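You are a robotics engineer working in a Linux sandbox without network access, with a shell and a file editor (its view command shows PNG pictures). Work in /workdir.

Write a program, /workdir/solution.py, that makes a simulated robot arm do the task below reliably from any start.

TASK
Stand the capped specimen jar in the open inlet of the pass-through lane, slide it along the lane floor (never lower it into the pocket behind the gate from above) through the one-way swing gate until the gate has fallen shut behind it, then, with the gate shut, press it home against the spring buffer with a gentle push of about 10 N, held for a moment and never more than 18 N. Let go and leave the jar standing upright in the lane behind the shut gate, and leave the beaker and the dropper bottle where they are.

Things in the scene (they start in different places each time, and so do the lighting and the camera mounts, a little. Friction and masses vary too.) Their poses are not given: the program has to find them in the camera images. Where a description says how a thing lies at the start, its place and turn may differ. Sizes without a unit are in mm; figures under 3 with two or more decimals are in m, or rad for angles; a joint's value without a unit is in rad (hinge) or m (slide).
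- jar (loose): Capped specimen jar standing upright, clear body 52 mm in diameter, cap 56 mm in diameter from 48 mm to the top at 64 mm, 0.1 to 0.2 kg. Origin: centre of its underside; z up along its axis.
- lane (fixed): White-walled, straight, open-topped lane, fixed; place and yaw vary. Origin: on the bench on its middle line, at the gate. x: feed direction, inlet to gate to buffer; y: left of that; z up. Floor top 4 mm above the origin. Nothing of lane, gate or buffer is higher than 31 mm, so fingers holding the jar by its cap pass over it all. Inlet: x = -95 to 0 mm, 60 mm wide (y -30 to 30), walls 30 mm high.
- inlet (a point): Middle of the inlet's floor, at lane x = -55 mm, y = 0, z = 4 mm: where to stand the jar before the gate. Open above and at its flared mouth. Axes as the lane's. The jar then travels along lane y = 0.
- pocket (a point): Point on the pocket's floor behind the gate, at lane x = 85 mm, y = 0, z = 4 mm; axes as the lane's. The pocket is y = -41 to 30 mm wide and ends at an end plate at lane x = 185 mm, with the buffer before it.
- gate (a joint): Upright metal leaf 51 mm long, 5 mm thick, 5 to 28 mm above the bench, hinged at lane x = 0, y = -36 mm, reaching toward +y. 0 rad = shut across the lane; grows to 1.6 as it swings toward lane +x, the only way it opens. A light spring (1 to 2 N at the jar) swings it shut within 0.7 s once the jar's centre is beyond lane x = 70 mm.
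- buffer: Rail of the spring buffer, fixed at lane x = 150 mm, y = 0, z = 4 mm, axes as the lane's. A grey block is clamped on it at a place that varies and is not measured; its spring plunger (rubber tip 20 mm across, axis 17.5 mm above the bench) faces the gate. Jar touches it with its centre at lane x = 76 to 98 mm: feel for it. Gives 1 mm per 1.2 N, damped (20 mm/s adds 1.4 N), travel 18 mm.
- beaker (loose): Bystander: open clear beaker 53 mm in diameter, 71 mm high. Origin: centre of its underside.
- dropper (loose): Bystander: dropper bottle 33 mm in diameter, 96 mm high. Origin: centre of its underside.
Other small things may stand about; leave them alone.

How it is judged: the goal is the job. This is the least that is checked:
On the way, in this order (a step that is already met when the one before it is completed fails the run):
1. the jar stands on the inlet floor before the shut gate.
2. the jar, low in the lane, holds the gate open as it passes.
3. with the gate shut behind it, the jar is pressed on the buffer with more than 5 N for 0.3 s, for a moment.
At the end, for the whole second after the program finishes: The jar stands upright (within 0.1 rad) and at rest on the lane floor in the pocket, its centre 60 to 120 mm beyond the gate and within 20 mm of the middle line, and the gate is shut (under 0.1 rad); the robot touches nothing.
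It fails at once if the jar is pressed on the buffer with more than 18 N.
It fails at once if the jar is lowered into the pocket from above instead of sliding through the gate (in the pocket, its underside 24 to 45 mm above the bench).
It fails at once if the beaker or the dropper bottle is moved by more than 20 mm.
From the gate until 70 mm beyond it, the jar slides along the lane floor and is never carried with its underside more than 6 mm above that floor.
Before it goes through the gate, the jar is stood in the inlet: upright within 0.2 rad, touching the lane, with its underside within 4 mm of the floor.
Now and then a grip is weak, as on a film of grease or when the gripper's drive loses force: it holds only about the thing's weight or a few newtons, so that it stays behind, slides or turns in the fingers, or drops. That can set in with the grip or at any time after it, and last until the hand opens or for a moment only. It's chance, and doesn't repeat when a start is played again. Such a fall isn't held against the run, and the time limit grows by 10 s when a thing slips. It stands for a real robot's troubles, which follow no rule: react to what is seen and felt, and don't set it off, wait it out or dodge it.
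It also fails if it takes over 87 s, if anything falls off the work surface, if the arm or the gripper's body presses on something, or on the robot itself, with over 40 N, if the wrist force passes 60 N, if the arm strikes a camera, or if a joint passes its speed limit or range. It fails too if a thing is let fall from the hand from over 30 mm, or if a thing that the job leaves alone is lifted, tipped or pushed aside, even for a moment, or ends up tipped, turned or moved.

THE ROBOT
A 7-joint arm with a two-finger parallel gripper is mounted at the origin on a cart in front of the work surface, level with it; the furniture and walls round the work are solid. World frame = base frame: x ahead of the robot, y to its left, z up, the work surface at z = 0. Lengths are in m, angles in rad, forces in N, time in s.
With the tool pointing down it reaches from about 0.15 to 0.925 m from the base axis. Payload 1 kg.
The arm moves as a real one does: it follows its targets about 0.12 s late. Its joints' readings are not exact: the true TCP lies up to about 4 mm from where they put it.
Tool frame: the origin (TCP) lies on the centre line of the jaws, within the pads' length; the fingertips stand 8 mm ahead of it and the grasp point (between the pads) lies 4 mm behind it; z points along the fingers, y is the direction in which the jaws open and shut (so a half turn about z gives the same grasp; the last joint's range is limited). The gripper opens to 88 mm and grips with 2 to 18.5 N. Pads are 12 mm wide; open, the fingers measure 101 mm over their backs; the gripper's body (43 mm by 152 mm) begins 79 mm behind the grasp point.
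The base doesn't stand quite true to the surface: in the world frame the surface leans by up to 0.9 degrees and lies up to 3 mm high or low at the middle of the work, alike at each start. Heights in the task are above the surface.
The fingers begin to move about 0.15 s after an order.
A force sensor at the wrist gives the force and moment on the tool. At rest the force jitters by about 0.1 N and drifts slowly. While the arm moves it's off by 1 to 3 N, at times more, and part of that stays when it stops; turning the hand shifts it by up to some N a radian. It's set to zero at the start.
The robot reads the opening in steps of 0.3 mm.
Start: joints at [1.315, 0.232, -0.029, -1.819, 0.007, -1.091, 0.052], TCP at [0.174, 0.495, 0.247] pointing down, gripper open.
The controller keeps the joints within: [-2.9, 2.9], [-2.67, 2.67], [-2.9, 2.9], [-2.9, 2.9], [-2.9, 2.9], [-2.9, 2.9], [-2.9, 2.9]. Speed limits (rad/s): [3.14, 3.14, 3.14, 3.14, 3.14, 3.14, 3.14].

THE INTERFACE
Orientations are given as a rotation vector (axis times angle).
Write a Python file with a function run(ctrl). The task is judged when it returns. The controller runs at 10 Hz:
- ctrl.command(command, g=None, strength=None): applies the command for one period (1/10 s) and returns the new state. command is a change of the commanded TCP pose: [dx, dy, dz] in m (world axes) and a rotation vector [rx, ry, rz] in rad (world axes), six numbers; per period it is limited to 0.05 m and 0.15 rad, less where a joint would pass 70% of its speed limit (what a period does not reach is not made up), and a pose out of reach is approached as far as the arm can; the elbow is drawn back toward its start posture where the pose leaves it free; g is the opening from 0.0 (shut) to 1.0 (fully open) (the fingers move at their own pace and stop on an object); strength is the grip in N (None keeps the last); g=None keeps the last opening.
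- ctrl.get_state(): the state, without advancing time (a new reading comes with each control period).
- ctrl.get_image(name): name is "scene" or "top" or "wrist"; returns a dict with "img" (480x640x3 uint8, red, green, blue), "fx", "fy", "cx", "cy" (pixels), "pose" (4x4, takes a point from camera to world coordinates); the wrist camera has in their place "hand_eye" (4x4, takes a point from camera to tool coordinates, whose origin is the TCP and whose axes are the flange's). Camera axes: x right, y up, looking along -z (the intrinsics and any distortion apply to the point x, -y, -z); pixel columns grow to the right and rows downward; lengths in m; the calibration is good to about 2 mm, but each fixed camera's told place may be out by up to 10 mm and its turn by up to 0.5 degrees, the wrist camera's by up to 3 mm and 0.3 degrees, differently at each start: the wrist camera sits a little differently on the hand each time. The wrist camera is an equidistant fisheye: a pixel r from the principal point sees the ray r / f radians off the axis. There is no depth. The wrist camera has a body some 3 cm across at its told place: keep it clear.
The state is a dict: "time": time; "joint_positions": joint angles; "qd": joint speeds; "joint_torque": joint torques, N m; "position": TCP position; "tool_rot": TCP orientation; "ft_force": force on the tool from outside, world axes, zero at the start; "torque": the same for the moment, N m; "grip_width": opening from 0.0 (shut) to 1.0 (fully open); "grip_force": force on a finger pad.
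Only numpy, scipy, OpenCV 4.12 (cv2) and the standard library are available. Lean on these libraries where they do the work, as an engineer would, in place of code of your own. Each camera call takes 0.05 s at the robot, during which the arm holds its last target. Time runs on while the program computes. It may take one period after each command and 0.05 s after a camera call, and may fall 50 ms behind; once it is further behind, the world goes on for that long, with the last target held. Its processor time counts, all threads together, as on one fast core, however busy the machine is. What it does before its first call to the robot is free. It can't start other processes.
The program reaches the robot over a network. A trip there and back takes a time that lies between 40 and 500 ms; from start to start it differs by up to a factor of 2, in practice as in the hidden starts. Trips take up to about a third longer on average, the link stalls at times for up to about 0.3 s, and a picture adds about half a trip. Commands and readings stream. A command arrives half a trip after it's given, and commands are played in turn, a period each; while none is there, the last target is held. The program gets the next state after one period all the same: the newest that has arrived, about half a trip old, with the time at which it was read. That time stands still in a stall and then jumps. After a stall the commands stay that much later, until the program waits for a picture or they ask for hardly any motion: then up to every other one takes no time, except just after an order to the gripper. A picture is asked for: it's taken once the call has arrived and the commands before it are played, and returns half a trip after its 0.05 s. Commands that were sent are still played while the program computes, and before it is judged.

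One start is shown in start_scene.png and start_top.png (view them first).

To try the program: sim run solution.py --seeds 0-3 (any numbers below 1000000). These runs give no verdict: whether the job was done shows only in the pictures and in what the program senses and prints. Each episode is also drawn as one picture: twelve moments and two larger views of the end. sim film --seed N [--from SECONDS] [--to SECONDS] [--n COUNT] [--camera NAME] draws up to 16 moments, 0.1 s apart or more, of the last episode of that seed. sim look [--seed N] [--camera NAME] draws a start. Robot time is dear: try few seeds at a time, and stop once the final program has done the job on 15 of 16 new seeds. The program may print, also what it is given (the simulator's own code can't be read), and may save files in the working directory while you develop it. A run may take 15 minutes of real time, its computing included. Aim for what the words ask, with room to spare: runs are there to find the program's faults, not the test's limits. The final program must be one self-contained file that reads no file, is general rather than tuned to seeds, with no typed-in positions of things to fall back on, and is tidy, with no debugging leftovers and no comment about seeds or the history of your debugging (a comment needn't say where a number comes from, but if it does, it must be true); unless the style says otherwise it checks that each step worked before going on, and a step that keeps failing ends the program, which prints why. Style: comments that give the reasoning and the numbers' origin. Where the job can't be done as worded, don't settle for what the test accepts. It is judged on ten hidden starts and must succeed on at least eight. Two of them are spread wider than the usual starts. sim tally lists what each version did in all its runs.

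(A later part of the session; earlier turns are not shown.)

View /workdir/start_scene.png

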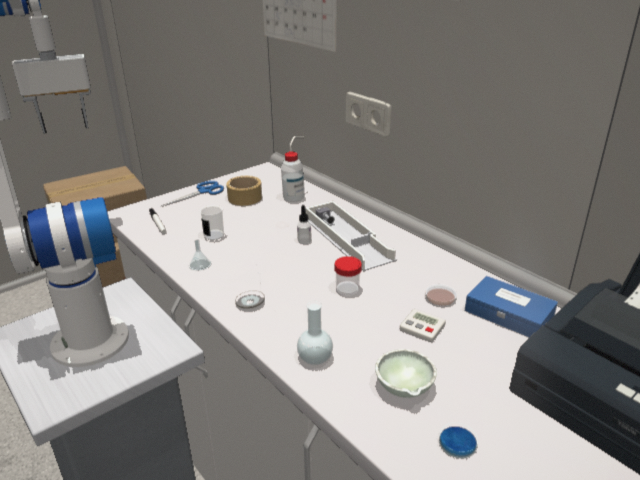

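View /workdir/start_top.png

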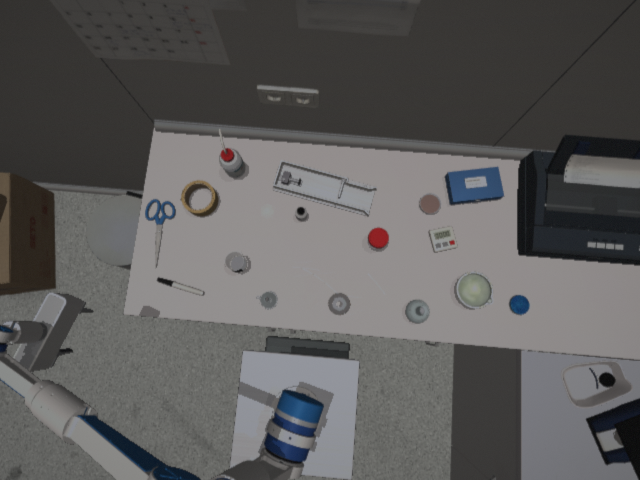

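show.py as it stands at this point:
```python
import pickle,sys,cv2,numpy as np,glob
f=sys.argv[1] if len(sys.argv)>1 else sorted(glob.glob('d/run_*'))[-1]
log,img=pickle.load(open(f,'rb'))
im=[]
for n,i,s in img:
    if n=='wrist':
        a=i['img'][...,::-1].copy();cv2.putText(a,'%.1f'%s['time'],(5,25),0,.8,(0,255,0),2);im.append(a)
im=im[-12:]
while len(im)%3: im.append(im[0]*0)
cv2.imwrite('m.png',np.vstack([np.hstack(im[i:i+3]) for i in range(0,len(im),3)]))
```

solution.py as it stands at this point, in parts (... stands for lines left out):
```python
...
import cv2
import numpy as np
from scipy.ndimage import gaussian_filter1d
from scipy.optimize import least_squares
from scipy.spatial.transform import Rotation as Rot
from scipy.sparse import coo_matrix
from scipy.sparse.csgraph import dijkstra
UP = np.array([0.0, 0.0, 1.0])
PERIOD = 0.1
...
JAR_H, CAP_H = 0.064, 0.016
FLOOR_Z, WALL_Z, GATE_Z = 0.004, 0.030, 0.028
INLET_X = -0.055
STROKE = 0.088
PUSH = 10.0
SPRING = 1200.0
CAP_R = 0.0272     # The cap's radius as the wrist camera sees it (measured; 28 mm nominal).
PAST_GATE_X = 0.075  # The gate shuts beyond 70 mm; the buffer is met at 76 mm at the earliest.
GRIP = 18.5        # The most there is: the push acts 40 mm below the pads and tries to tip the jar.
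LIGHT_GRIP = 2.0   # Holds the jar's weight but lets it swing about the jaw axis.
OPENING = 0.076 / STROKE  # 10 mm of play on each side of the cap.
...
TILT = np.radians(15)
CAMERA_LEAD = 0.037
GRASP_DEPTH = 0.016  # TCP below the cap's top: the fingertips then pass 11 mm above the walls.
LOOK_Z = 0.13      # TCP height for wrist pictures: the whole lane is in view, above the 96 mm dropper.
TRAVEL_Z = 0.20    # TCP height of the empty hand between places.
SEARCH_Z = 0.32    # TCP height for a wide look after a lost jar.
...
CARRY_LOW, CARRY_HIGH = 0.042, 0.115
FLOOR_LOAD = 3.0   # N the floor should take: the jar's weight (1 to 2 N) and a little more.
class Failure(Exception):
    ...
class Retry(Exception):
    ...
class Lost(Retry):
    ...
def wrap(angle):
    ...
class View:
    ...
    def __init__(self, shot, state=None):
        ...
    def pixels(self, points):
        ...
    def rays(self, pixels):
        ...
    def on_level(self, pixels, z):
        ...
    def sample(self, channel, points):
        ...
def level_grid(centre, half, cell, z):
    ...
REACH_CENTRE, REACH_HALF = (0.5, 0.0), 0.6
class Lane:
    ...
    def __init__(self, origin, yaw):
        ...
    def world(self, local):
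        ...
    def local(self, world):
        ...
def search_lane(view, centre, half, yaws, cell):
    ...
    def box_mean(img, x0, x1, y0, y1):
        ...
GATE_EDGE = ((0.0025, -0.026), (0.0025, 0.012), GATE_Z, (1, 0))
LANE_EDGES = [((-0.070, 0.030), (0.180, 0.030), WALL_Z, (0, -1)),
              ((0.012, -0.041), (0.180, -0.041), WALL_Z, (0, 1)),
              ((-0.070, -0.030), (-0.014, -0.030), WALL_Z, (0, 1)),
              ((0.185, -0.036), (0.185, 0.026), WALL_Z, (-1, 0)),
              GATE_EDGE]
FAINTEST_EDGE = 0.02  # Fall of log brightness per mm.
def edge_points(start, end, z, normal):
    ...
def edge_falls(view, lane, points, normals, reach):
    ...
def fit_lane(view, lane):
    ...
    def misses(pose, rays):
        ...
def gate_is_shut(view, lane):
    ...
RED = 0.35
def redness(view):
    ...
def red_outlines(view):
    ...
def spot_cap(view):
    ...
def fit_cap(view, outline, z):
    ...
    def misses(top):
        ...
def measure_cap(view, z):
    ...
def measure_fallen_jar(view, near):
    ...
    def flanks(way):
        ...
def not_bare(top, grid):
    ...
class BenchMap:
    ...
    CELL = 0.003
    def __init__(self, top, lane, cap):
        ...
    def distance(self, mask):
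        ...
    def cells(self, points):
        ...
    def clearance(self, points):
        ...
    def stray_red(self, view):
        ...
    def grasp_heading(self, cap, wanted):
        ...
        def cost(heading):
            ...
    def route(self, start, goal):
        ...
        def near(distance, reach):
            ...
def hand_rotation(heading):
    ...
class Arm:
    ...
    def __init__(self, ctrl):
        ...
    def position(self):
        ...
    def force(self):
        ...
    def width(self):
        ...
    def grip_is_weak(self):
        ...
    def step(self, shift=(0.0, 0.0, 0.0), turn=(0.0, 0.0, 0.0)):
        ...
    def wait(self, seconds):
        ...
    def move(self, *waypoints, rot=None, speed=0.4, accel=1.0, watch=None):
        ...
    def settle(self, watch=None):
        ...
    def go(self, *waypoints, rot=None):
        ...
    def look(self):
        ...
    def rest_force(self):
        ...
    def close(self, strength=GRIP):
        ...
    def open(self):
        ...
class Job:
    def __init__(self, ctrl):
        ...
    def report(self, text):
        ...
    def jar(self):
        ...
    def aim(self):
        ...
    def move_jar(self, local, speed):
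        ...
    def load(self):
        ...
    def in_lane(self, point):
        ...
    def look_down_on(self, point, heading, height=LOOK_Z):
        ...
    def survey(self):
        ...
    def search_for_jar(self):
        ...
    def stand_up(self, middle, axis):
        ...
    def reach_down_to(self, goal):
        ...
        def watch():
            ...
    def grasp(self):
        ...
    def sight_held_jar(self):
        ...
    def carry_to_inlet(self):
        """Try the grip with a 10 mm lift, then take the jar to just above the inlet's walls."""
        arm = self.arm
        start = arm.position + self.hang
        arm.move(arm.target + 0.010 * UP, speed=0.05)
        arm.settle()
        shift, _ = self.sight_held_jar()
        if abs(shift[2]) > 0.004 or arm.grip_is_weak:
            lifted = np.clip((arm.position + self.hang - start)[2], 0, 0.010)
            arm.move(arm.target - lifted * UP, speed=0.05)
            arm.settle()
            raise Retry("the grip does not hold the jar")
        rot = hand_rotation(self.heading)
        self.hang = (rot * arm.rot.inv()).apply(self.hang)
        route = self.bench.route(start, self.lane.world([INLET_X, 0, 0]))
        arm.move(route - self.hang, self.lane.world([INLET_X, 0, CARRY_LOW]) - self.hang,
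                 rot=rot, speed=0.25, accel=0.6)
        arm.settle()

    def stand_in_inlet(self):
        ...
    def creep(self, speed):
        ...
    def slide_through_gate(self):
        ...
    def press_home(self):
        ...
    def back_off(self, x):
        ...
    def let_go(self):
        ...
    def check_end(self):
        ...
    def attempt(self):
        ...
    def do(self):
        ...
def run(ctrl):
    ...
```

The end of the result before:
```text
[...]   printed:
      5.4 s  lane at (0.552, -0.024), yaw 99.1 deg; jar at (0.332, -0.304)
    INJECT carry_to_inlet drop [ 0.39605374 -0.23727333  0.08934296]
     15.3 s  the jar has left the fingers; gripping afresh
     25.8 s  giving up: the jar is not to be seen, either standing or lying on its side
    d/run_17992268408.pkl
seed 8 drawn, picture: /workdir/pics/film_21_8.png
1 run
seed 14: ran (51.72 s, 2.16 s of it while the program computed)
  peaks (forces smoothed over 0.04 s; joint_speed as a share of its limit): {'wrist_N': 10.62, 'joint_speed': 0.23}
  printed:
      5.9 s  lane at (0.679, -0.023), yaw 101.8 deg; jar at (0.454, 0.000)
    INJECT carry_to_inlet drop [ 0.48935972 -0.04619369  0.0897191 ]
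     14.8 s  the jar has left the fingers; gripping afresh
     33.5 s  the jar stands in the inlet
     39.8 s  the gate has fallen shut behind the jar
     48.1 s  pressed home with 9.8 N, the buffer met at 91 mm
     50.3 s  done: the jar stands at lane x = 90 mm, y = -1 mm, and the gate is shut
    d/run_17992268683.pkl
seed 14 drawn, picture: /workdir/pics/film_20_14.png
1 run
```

```bash
cd /workdir; python3 show.py d/run_17992268408.pkl
```

View /workdir/m.png

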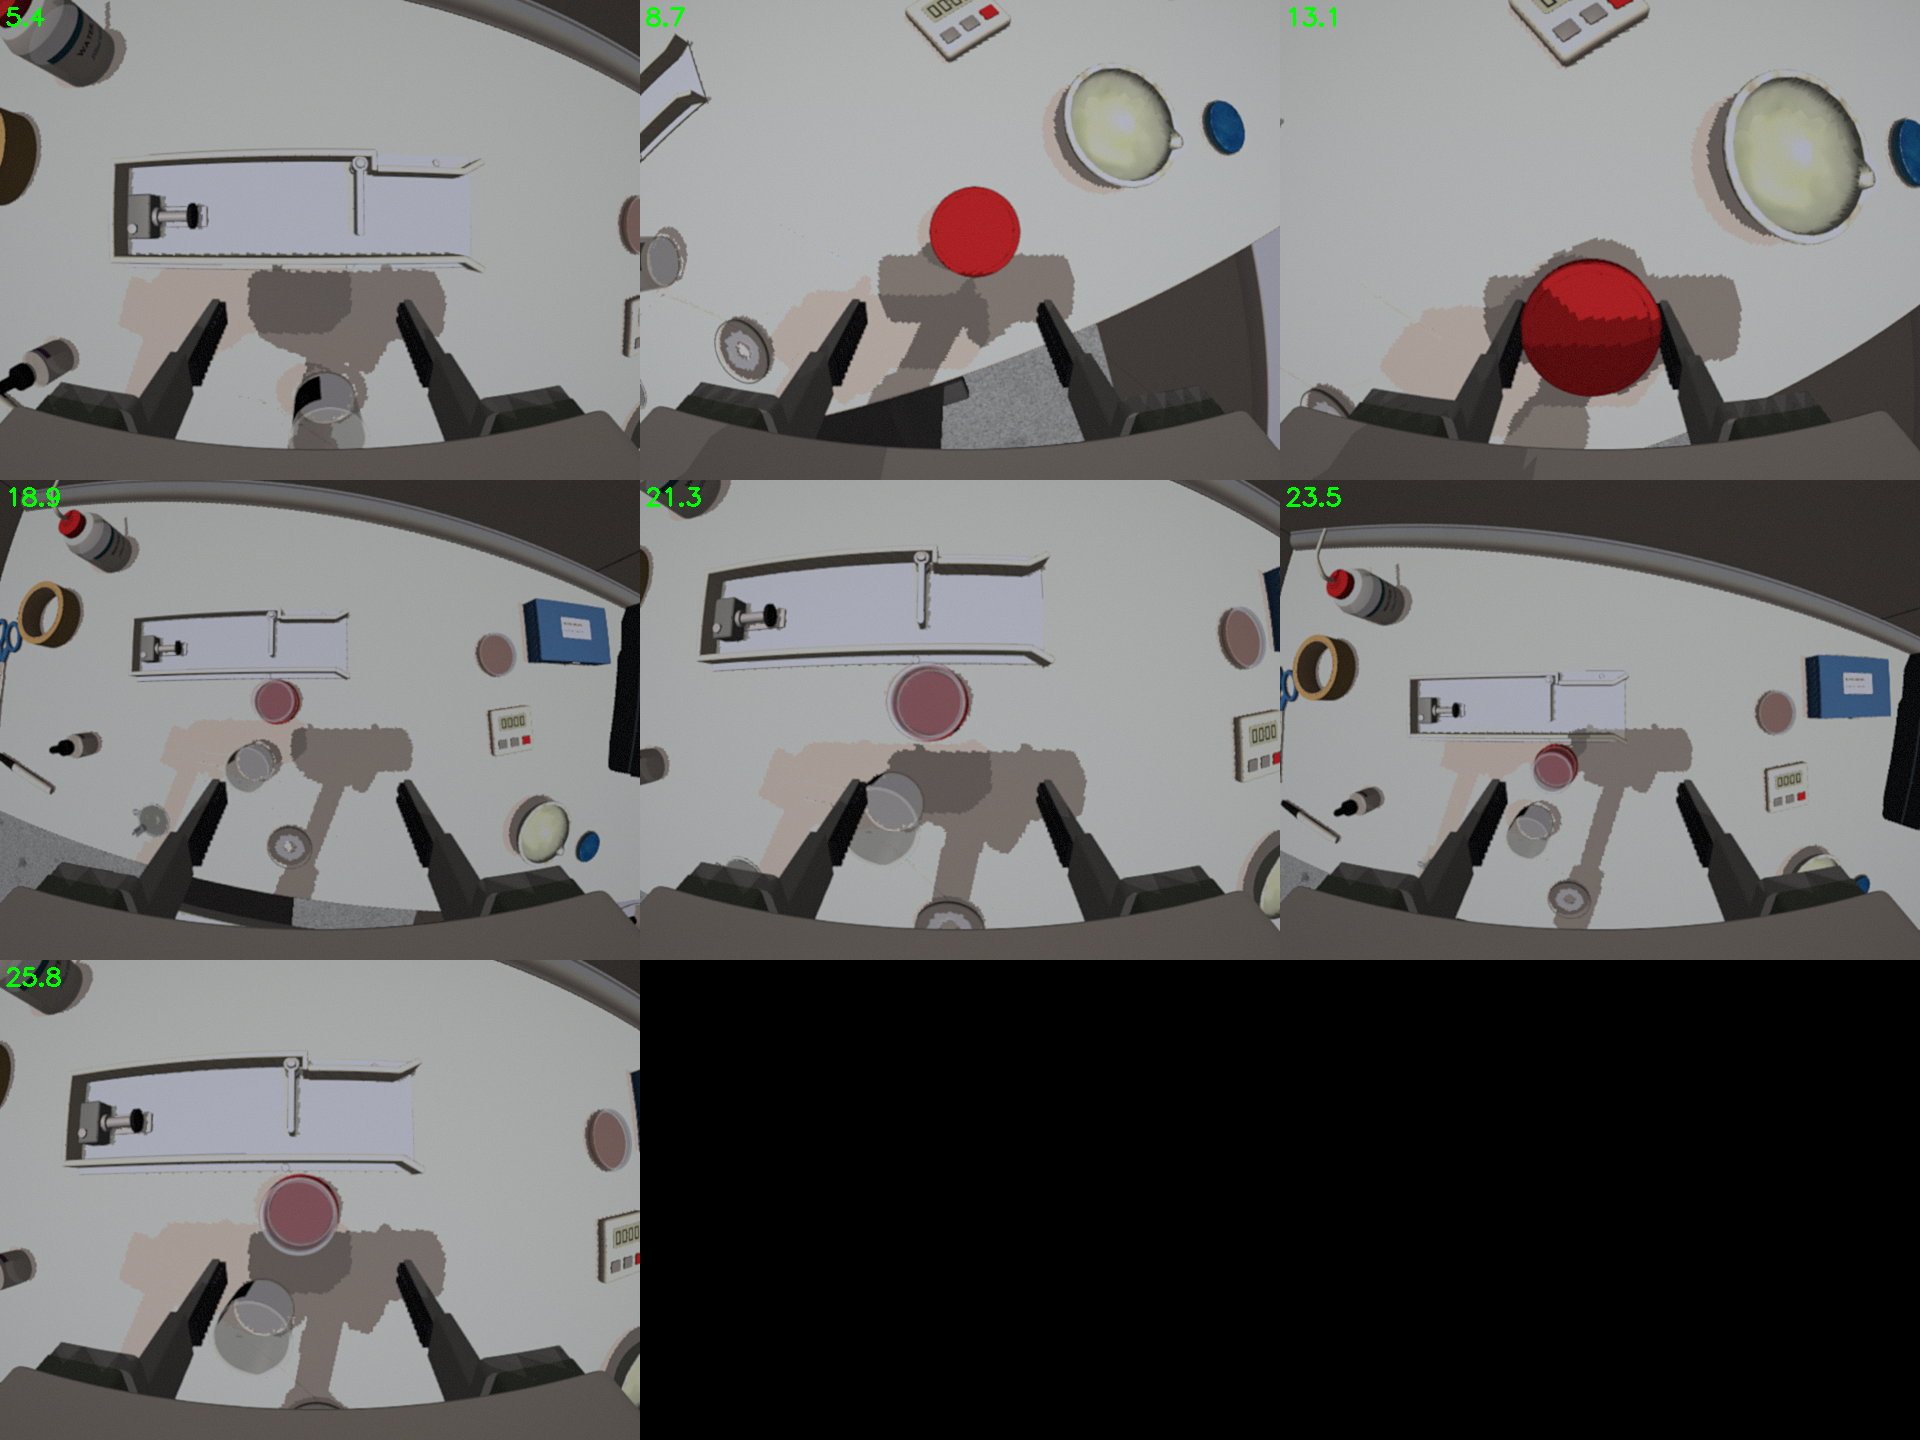

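```bash
cd /workdir; sed -i 's/rot=rot, speed=0.25, accel=0.6)/rot=rot, speed=0.18, accel=0.6)/' solution.py; python3 -m pyflakes solution.py 2>/dev/null; awk 'length>120{print FILENAME": "FNR}' solution.py; sed -n 1,66p solution.py; sed -n '/^# -* the arm/,$p' solution.py
```

```text
"""Feed the specimen jar through the lane's swing gate and press it home on the buffer.

The top camera finds lane and jar roughly. The wrist camera then measures both, and the jar
again once it is held, so most of that camera's mounting error cancels. Height on the lane
floor and the push on the buffer are found by feel.
"""
import cv2
import numpy as np
from scipy.ndimage import gaussian_filter1d
from scipy.optimize import least_squares
from scipy.spatial.transform import Rotation as Rot
from scipy.sparse import coo_matrix
from scipy.sparse.csgraph import dijkstra

UP = np.array([0.0, 0.0, 1.0])
PERIOD = 0.1

# Sizes from the task.
JAR_H, CAP_H = 0.064, 0.016
FLOOR_Z, WALL_Z, GATE_Z = 0.004, 0.030, 0.028
INLET_X = -0.055
STROKE = 0.088
PUSH = 10.0
SPRING = 1200.0

CAP_R = 0.0272     # The cap's radius as the wrist camera sees it (measured; 28 mm nominal).
PAST_GATE_X = 0.075  # The gate shuts beyond 70 mm; the buffer is met at 76 mm at the earliest.
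GRIP = 18.5        # The most there is: the push acts 40 mm below the pads and tries to tip the jar.
LIGHT_GRIP = 2.0   # Holds the jar's weight but lets it swing about the jaw axis.
OPENING = 0.076 / STROKE  # 10 mm of play on each side of the cap.
# The jaws close along the lane, so the rear pad pushes the jar rather than dragging it. That puts
# the wrist camera on the side of the back wall; leaning the hand about the jaw axis draws the
# camera in from 76 to 37 mm and makes it look straight down, and the pads still lie flat on the cap.
TILT = np.radians(15)
CAMERA_LEAD = 0.037
GRASP_DEPTH = 0.016  # TCP below the cap's top: the fingertips then pass 11 mm above the walls.
LOOK_Z = 0.13      # TCP height for wrist pictures: the whole lane is in view, above the 96 mm dropper.
TRAVEL_Z = 0.20    # TCP height of the empty hand between places.
SEARCH_Z = 0.32    # TCP height for a wide look after a lost jar.
# Heights of the carried jar's underside. The low one clears the 31 mm lane, and lets a slipping jar
# fall free of the moving fingers, which would otherwise drag it over. The high one clears the dropper.
CARRY_LOW, CARRY_HIGH = 0.042, 0.115
FLOOR_LOAD = 3.0   # N the floor should take: the jar's weight (1 to 2 N) and a little more.


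class Failure(Exception):
    """The job cannot go on."""


class Retry(Exception):
    """A step went wrong in a way that letting go and gripping afresh may cure."""


class Lost(Retry):
    """As Retry, but the jar has to be searched for first."""


def wrap(angle):
    return (angle + np.pi) % (2 * np.pi) - np.pi


# ---------------------------------------------------------------- cameras

class View:
    """A picture together with the pose of its camera in the world."""

# ---------------------------------------------------------------- the arm

def hand_rotation(heading):
    """Fingers down and leaning toward heading, the camera on that side, the jaws across it."""
    return Rot.from_euler("ZYX", [heading, -TILT, np.pi])


class Arm:
    """Keeps the commanded pose, since commands are changes of it and readings come 0.3 to 0.9 s late."""

    def __init__(self, ctrl):
        self.ctrl = ctrl
        self.state = ctrl.get_state()
        self.target = self.position.copy()
        self.rot = Rot.from_rotvec(self.state["tool_rot"])
        self.opening, self.strength = OPENING, GRIP
        self.fresh = True  # False while the link stalls and the last reading is repeated.
        self.holding = False

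    @property
    def position(self):
        return np.asarray(self.state["position"])

    @property
    def force(self):
        return np.asarray(self.state["ft_force"])

    @property
    def width(self):
        return self.state["grip_width"] * STROKE

    @property
    def grip_is_weak(self):
        return self.state["grip_force"] < 0.6 * GRIP

    def step(self, shift=(0.0, 0.0, 0.0), turn=(0.0, 0.0, 0.0)):
        then = self.state["time"]
        self.state = self.ctrl.command(np.r_[shift, turn], g=self.opening, strength=self.strength)
        self.fresh = self.state["time"] > then
        self.target = self.target + shift
        self.rot = Rot.from_rotvec(turn) * self.rot
        if self.holding and self.width < 0.048:  # Even the jar's body is 52 mm wide.
            self.holding = False
            raise Lost("the jar has left the fingers")

    def wait(self, seconds):
        for _ in range(round(seconds / PERIOD)):
            self.step()

    def move(self, *waypoints, rot=None, speed=0.4, accel=1.0, watch=None):
        """One smooth move along the waypoints, the corners rounded."""
        path = np.vstack([self.target, *waypoints])
        along = np.r_[0, np.cumsum(np.linalg.norm(np.diff(path, axis=0), axis=1))]
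        turn = np.zeros(3) if rot is None else (rot * self.rot.inv()).as_rotvec()
        # The profile 3u^2 - 2u^3 peaks at 1.5 times its mean speed, and at 6 in acceleration.
        seconds = max(1.5 * along[-1] / speed, np.sqrt(6 * along[-1] / accel), 1.5 * np.linalg.norm(turn) / 1.1, PERIOD)
        u = np.linspace(0, 1, int(np.ceil(seconds / PERIOD)) + 1)
        share = 3 * u ** 2 - 2 * u ** 3
        points = np.column_stack([np.interp(share * along[-1], along, axis) for axis in path.T])
        shifts = np.diff(points, axis=0)
        if len(path) > 2:
            shifts = np.column_stack([np.convolve(axis, [0.25, 0.5, 0.25]) for axis in shifts.T])
        for shift, part in zip(shifts, np.r_[np.diff(share), 0, 0]):
            self.step(shift, turn * part)
            if watch:
                watch()

    def settle(self, watch=None):
        """Wait for the readings to show the arm at rest. In contact it stops short of its target."""
        for n in range(20):
            before = self.position
            self.step()
            if watch:
                watch()
            still = self.fresh and np.linalg.norm(self.position - before) < 0.0003
            if still and n >= (3 if np.linalg.norm(self.position - self.target) < 0.0015 else 9):
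                return

    def go(self, *waypoints, rot=None):
        """A free move. What joint speed limits cut from a command is lost, so any shortfall is made up."""
        for _ in range(3):
            self.move(*waypoints, rot=rot)
            for _ in range(2):  # The second wait tells a shortfall from a stalled link.
                self.settle()
                reached = Rot.from_rotvec(self.state["tool_rot"])
                turn_left = (reached * self.rot.inv()).magnitude()
                if np.linalg.norm(self.position - self.target) < 0.003 and turn_left < 0.02:
                    return
            waypoints, rot = [self.target], self.rot
            self.target, self.rot = self.position.copy(), reached
        raise Failure("the arm does not get to %s" % np.round(waypoints[-1], 3))

    def look(self):
        shot = self.ctrl.get_image("wrist")
        self.state = self.ctrl.get_state()
        return View(shot, self.state)

    def rest_force(self):
        readings = []
        for _ in range(3):
            self.step()
            readings.append(self.force)
        return np.mean(readings, axis=0)

    def close(self, strength=GRIP):
        self.opening, self.strength = 0.0, strength
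        for _ in range(20):
            before = self.width
            self.step()
            if self.fresh and self.width < 0.062 and abs(self.width - before) < 0.0005:
                break
        if not 0.050 < self.width < 0.060:
            raise Retry("the fingers closed to %.0f mm, not on the cap" % (self.width * 1000))
        self.holding = True

    def open(self):
        self.opening, self.holding = OPENING, False
        for _ in range(30):
            self.step()
            if self.width > OPENING * STROKE - 0.004:
                return
        raise Failure("the fingers do not open")


# ---------------------------------------------------------------- the job

class Job:
    def __init__(self, ctrl):
        self.arm = Arm(ctrl)
        self.top = View(ctrl.get_image("top"))
        self.lane = self.bench = None
        self.heading = None   # The hand's heading that puts the jaws along the lane.
        self.cap = None       # Where the cap last stood, roughly; None when the jar is lost.
        self.hang = None      # From the TCP to the centre of the held jar's underside.
        self.zero = None      # The wrist force with the jar hanging free.
        self.fed = False      # The jar has been started on its way through the gate.
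        self.pressed = False

    def report(self, text):
        print("%5.1f s  %s" % (self.arm.state["time"], text))

    def jar(self):
        """The held jar's underside in lane coordinates, as last read."""
        return self.lane.local(self.arm.position + self.hang)

    def aim(self):
        """The same as commanded."""
        return self.lane.local(self.arm.target + self.hang)

    def move_jar(self, local, speed):
        self.arm.move(self.lane.world(local) - self.hang, speed=speed, accel=0.3)

    def load(self):
        """Force on the held jar other than its weight, in lane axes."""
        return (self.arm.force - self.zero) @ self.lane.axes

    def in_lane(self, point):
        x, y, _ = self.lane.local(point)
        return -0.085 < x < 0.150 and abs(y) < 0.02

    def look_down_on(self, point, heading, height=LOOK_Z):
        """Put the wrist camera straight above a point and take a picture."""
        arm = self.arm
        goal = np.r_[point[:2] - CAMERA_LEAD * np.array([np.cos(heading), np.sin(heading)]), height]
        if np.linalg.norm(goal[:2] - arm.target[:2]) < 0.06:
            way = [np.r_[arm.target[:2], height]]
        else:
            way = [np.r_[arm.target[:2], max(TRAVEL_Z, arm.target[2])], np.r_[goal[:2], max(TRAVEL_Z, height)]]
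        arm.go(*way, goal, rot=hand_rotation(heading))
        return arm.look()

    def survey(self):
        """Measure the lane, spot the jar and map the bench."""
        first = search_lane(self.top, np.array(REACH_CENTRE), REACH_HALF, np.radians(np.arange(0, 360, 3)), 0.003)
        # Of the two headings square to the lane, the outward one keeps the last joint near mid-range.
        bearing = np.arctan2(first.origin[1], first.origin[0])
        side = min((-np.pi / 2, np.pi / 2), key=lambda s: abs(wrap(first.yaw + s - bearing)))
        lane = first
        for spot in (0.045, 0.070, 0.025):  # Each further spot moves the hand's shadow.
            view = self.look_down_on(lane.world([spot, 0, 0]), lane.yaw + side)
            rough = search_lane(view, first.origin, 0.24, first.yaw + np.radians(np.arange(-6, 7, 1.5)), 0.002)
            fitted, matched = fit_lane(view, rough)
            if matched > 0.5:
                lane = fitted
                if abs(lane.local(view.eye)[1]) < 0.024:  # Both inner wall faces were in view.
                    break
        else:
            raise Failure("the lane cannot be made out in the wrist pictures")
        self.lane, self.heading = lane, wrap(lane.yaw + side)
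        # The top camera may be 20 mm out on the bench; the lane, seen by both, tells by how much.
        self.top.eye = self.top.eye + np.r_[(lane.origin - first.origin)[:2], 0.0]
        self.cap = spot_cap(self.top)
        if self.cap is None:
            raise Failure("the jar is not in the top picture")
        self.bench = BenchMap(self.top, lane, self.cap)
        self.report("lane at (%.3f, %.3f), yaw %.1f deg; jar at (%.3f, %.3f)"
                    % (*lane.origin[:2], np.degrees(lane.yaw), *self.cap[:2]))

    def search_for_jar(self):
        """Look for red from high up, then closely to see whether the jar stands or lies."""
        # The fingers hide what is on the base's side of the camera, so the first look is from that side.
        for point in (self.arm.position * 0.85, self.lane.world([INLET_X, 0, 0])):
            patch = self.bench.stray_red(self.look_down_on(point, self.heading, SEARCH_Z))
            if patch is None:
                continue
            view = self.look_down_on(patch, self.heading)
            self.cap = measure_cap(view, JAR_H)
            if self.cap is None and (fallen := measure_fallen_jar(view, patch)):
                self.stand_up(*fallen)
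            if self.cap is not None:
                return
        raise Failure("the jar is not to be seen, either standing or lying on its side")

    def stand_up(self, middle, axis):
        """Lift a fallen jar by its cap in a light grip, so that it swings down, and set it on its foot."""
        arm = self.arm
        self.report("the jar has fallen over; standing it up")
        fingers = middle + np.outer([-0.042, 0.042], np.cross(UP, axis))
        if self.bench.clearance(fingers) < 0.008:
            raise Failure("the fallen jar lies too close to something else to be gripped")
        # Jaws across the jar, by the smaller of the two turns that do it.
        heading = self.heading + wrap(2 * (np.arctan2(axis[1], axis[0]) - self.heading)) / 2
        arm.go(np.r_[middle[:2], LOOK_Z], rot=hand_rotation(heading))
        self.reach_down_to(middle + 0.002 * arm.rot.apply(UP))
        arm.close(LIGHT_GRIP)
        # Friction in the pads leaves it hanging some 25 degrees askew, too far to right itself. So it is
        # lowered until its rim is felt on the bench, and rolled over the rim: 56 mm * sin 25 = 24 mm,
        # of which 5 mm pass before the touch is known.
        start = arm.target
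        arm.move(start - 0.005 * axis + 0.036 * UP, speed=0.06)
        arm.settle()
        hanging = arm.rest_force()[2]
        while arm.force[2] < hanging + 0.8 and arm.target[2] > start[2] + 0.015:
            arm.step(-0.008 * PERIOD * arm.fresh * (axis + UP))
        arm.move(arm.target - 0.019 * axis, speed=0.04)
        arm.settle()
        arm.open()
        self.cap = np.r_[arm.position[:2], JAR_H]

    def reach_down_to(self, goal):
        """Bring the open fingers down round the jar, straight down for the last 45 mm."""
        arm, free = self.arm, self.arm.force

        def watch():
            if np.linalg.norm(arm.force - free) > 8:
                raise Retry("the fingers met something on the way down")

        arm.move(goal + 0.045 * UP, goal, speed=0.12, accel=0.4, watch=watch)
        arm.settle(watch)

    def grasp(self):
        """Grip the standing jar by its cap."""
        arm = self.arm
        heading = self.heading if self.in_lane(self.cap) else self.bench.grasp_heading(self.cap, self.heading)
        cap = measure_cap(self.look_down_on(self.cap, heading), JAR_H)
        if cap is None or np.linalg.norm(cap - self.cap) > 0.06:
            raise Lost("the jar does not show upright under the hand")
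        self.cap = cap
        if self.in_lane(cap) and self.lane.local(cap)[0] > 0 and not self.fed:
            raise Failure("the jar stands behind the gate without having gone through it")
        # The pads' middle line crosses the jar's axis half way down the cap.
        self.reach_down_to(cap - CAP_H / 2 * UP + (GRASP_DEPTH - CAP_H / 2) * arm.rot.apply(UP))
        self.zero = arm.force - 1.5 * UP  # With the jar's mean weight, until it has hung in the hand.
        self.hang = cap - JAR_H * UP - arm.position
        arm.close()

    def sight_held_jar(self):
        """Measure the jar in the hand. Gives its shift since last time (infinite if unclear) and the picture."""
        view = self.arm.look()
        cap = measure_cap(view, (self.arm.position + self.hang)[2] + JAR_H)
        if cap is None:
            return np.full(3, np.inf), view
        before, self.hang = self.hang, cap - JAR_H * UP - self.arm.position
        return self.hang - before, view

    def carry_to_inlet(self):
        """Try the grip with a 10 mm lift, then take the jar to just above the inlet's walls."""
        arm = self.arm
        start = arm.position + self.hang
        arm.move(arm.target + 0.010 * UP, speed=0.05)
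        arm.settle()
        shift, _ = self.sight_held_jar()
        if abs(shift[2]) > 0.004 or arm.grip_is_weak:
            lifted = np.clip((arm.position + self.hang - start)[2], 0, 0.010)
            arm.move(arm.target - lifted * UP, speed=0.05)
            arm.settle()
            raise Retry("the grip does not hold the jar")
        rot = hand_rotation(self.heading)
        self.hang = (rot * arm.rot.inv()).apply(self.hang)
        route = self.bench.route(start, self.lane.world([INLET_X, 0, 0]))
        arm.move(route - self.hang, self.lane.world([INLET_X, 0, CARRY_LOW]) - self.hang,
                 rot=rot, speed=0.18, accel=0.6)
        arm.settle()

    def stand_in_inlet(self):
        """Lower the jar between the walls until the floor is felt."""
        arm = self.arm
        shift, _ = self.sight_held_jar()
        self.zero = arm.force
        # There are 4 mm of play on each side. Dip only 4 mm in at first: on a wall that gives under 25 N.
        for y in (0.0, 0.003, -0.003):
            self.move_jar([INLET_X, y, self.aim()[2]], 0.05)
            self.move_jar([INLET_X, y, WALL_Z - 0.004], 0.05)
            arm.settle()
            if self.load()[2] < 3:
                break
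            self.move_jar([INLET_X, y, WALL_Z + 0.005], 0.05)
        else:
            raise Failure("the jar keeps coming down on the inlet's walls")
        self.move_jar([INLET_X, y, FLOOR_Z + 0.002], 0.05)
        arm.settle()
        if self.load()[2] < 1:
            self.zero = arm.rest_force()
        while self.load()[2] < 1:
            while self.load()[2] < 1.2:
                if self.aim()[2] < FLOOR_Z - 0.012:
                    raise Retry("no floor was felt in the inlet")
                arm.step(-0.003 * PERIOD * arm.fresh * UP)
            # The commands ran on some 2 mm while the news came: take that back.
            arm.move(np.r_[arm.target[:2], arm.position[2] - 0.0002])
            arm.wait(0.7)
        if np.linalg.norm(shift) > 0.002:
            raise Retry("the jar slipped in the fingers on the way")
        self.report("the jar stands in the inlet")

    def creep(self, speed):
        """One period along the lane, keeping the jar lightly on the floor and yielding to the walls."""
        _, side, lift = self.load()
        # The arm gives 3 to 6 N per mm here and the loop is 0.6 s late: higher gains would swing.
        rise = 0.00012 * (lift - FLOOR_LOAD)
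        drift = 0.0004 * (side - np.clip(side, -3, 3))  # The gate alone pushes sideways with up to 2 N.
        self.arm.step(self.lane.axes @ [speed, drift, rise] * PERIOD * self.arm.fresh)

    def slide_through_gate(self):
        arm = self.arm
        self.fed = True
        self.move_jar(self.aim() * [1, 0, 1], 0.02)
        speed, width = 0.0, arm.width
        while (left := PAST_GATE_X - self.aim()[0]) > 0.0003:
            speed = min(speed + 0.008, 0.03, 0.004 + 2.5 * left)
            self.creep(speed)
            if self.load()[0] < -8 or arm.width > width + 0.002:  # A tipping jar prises the pads apart.
                self.back_off(self.jar()[0] - 0.003)
                raise Retry("the jar jams or tips in the lane")
        for _ in range(2):
            arm.wait(1.0)
            shift, view = self.sight_held_jar()
            if np.linalg.norm(shift) > 0.003 or arm.grip_is_weak:
                raise Retry("the grip is not firm enough for the push")
            if gate_is_shut(view, self.lane):
                self.report("the gate has fallen shut behind the jar")
                return
            self.move_jar(self.aim() + [0.003, 0, 0], 0.02)
        raise Retry("the gate has not fallen shut")

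    def press_home(self):
        """Feel for the buffer, hold the push for a second and draw back until the spring is slack."""
        arm = self.arm
        if abs(self.load()[0]) < 2:  # Sensor drift and floor friction, not the buffer.
            self.zero = self.zero + self.load()[0] * self.lane.axes[:, 0]
        held, touch, width = [], None, arm.width
        trouble = "the push does not settle"
        for _ in range(120):
            push, x = -self.load()[0], self.jar()[0]
            if touch is None and push > 3:
                touch = x - push / SPRING
            if arm.fresh:
                held = held + [push] if push > PUSH - (1.5 if held else 0.5) else []
            if len(held) >= 10:
                self.pressed = True
                break
            # 10 N take 8.3 mm of spring, and the buffer is met by 98 mm: much further, and the jar is tipping.
            if x > 0.118 or (touch and x > touch + 0.014) or arm.width > width + 0.002:
                trouble = "the jar gives way in the fingers under the push"
                break
            # At most 8 mm/s: even with news 1 s late and a rigid arm the force would stay near 14 N.
            # Aiming a little high gets there sooner and makes up for creep in the pads.
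            self.creep(np.clip(0.001 * (PUSH + (0.5 if held else 2.5) - push), -0.02, 0.008))
        self.back_off(touch - 0.002 if touch else PAST_GATE_X)
        if not self.pressed:
            raise Retry(trouble)
        self.report("pressed home with %.1f N, the buffer met at %.0f mm" % (np.mean(held), touch * 1000))

    def back_off(self, x):
        self.move_jar([x, *self.aim()[1:]], 0.025)
        self.arm.settle()

    def let_go(self):
        if self.arm.holding:
            self.cap = self.arm.position + self.hang + JAR_H * UP
        self.arm.open()

    def check_end(self):
        self.arm.go(self.arm.target + 0.06 * UP)
        view = self.arm.look()
        cap = measure_cap(view, FLOOR_Z + JAR_H)
        if cap is None:
            raise Lost("the jar does not show upright after letting go")
        x, y, _ = self.lane.local(cap)
        if not (0.064 < x < 0.116 and abs(y) < 0.016 and gate_is_shut(view, self.lane)):
            self.cap = cap
            raise Retry("the jar is not in its place behind the shut gate")
        self.report("done: the jar stands at lane x = %.0f mm, y = %.0f mm, and the gate is shut"
                    % (x * 1000, y * 1000))

    def attempt(self):
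        """Take the job up from wherever the jar stands."""
        if self.cap is None:
            self.search_for_jar()
        self.grasp()
        if self.in_lane(self.cap):
            self.arm.wait(0.3)
            self.sight_held_jar()
        else:
            self.carry_to_inlet()
            self.stand_in_inlet()
        self.slide_through_gate()
        if not self.pressed:
            self.press_home()
        self.let_go()
        self.check_end()

    def do(self):
        self.survey()
        for _ in range(5):
            try:
                self.attempt()
                return
            except Retry as why:  # Only raised with the jar set down or already out of the hand.
                self.report("%s; gripping afresh" % why)
                self.let_go()
                if isinstance(why, Lost):
                    self.cap = None
        raise Failure("five tries have failed")


def run(ctrl):
    job = Job(ctrl)
    try:
        job.do()
    except Failure as why:
        job.report("giving up: %s" % why)
```

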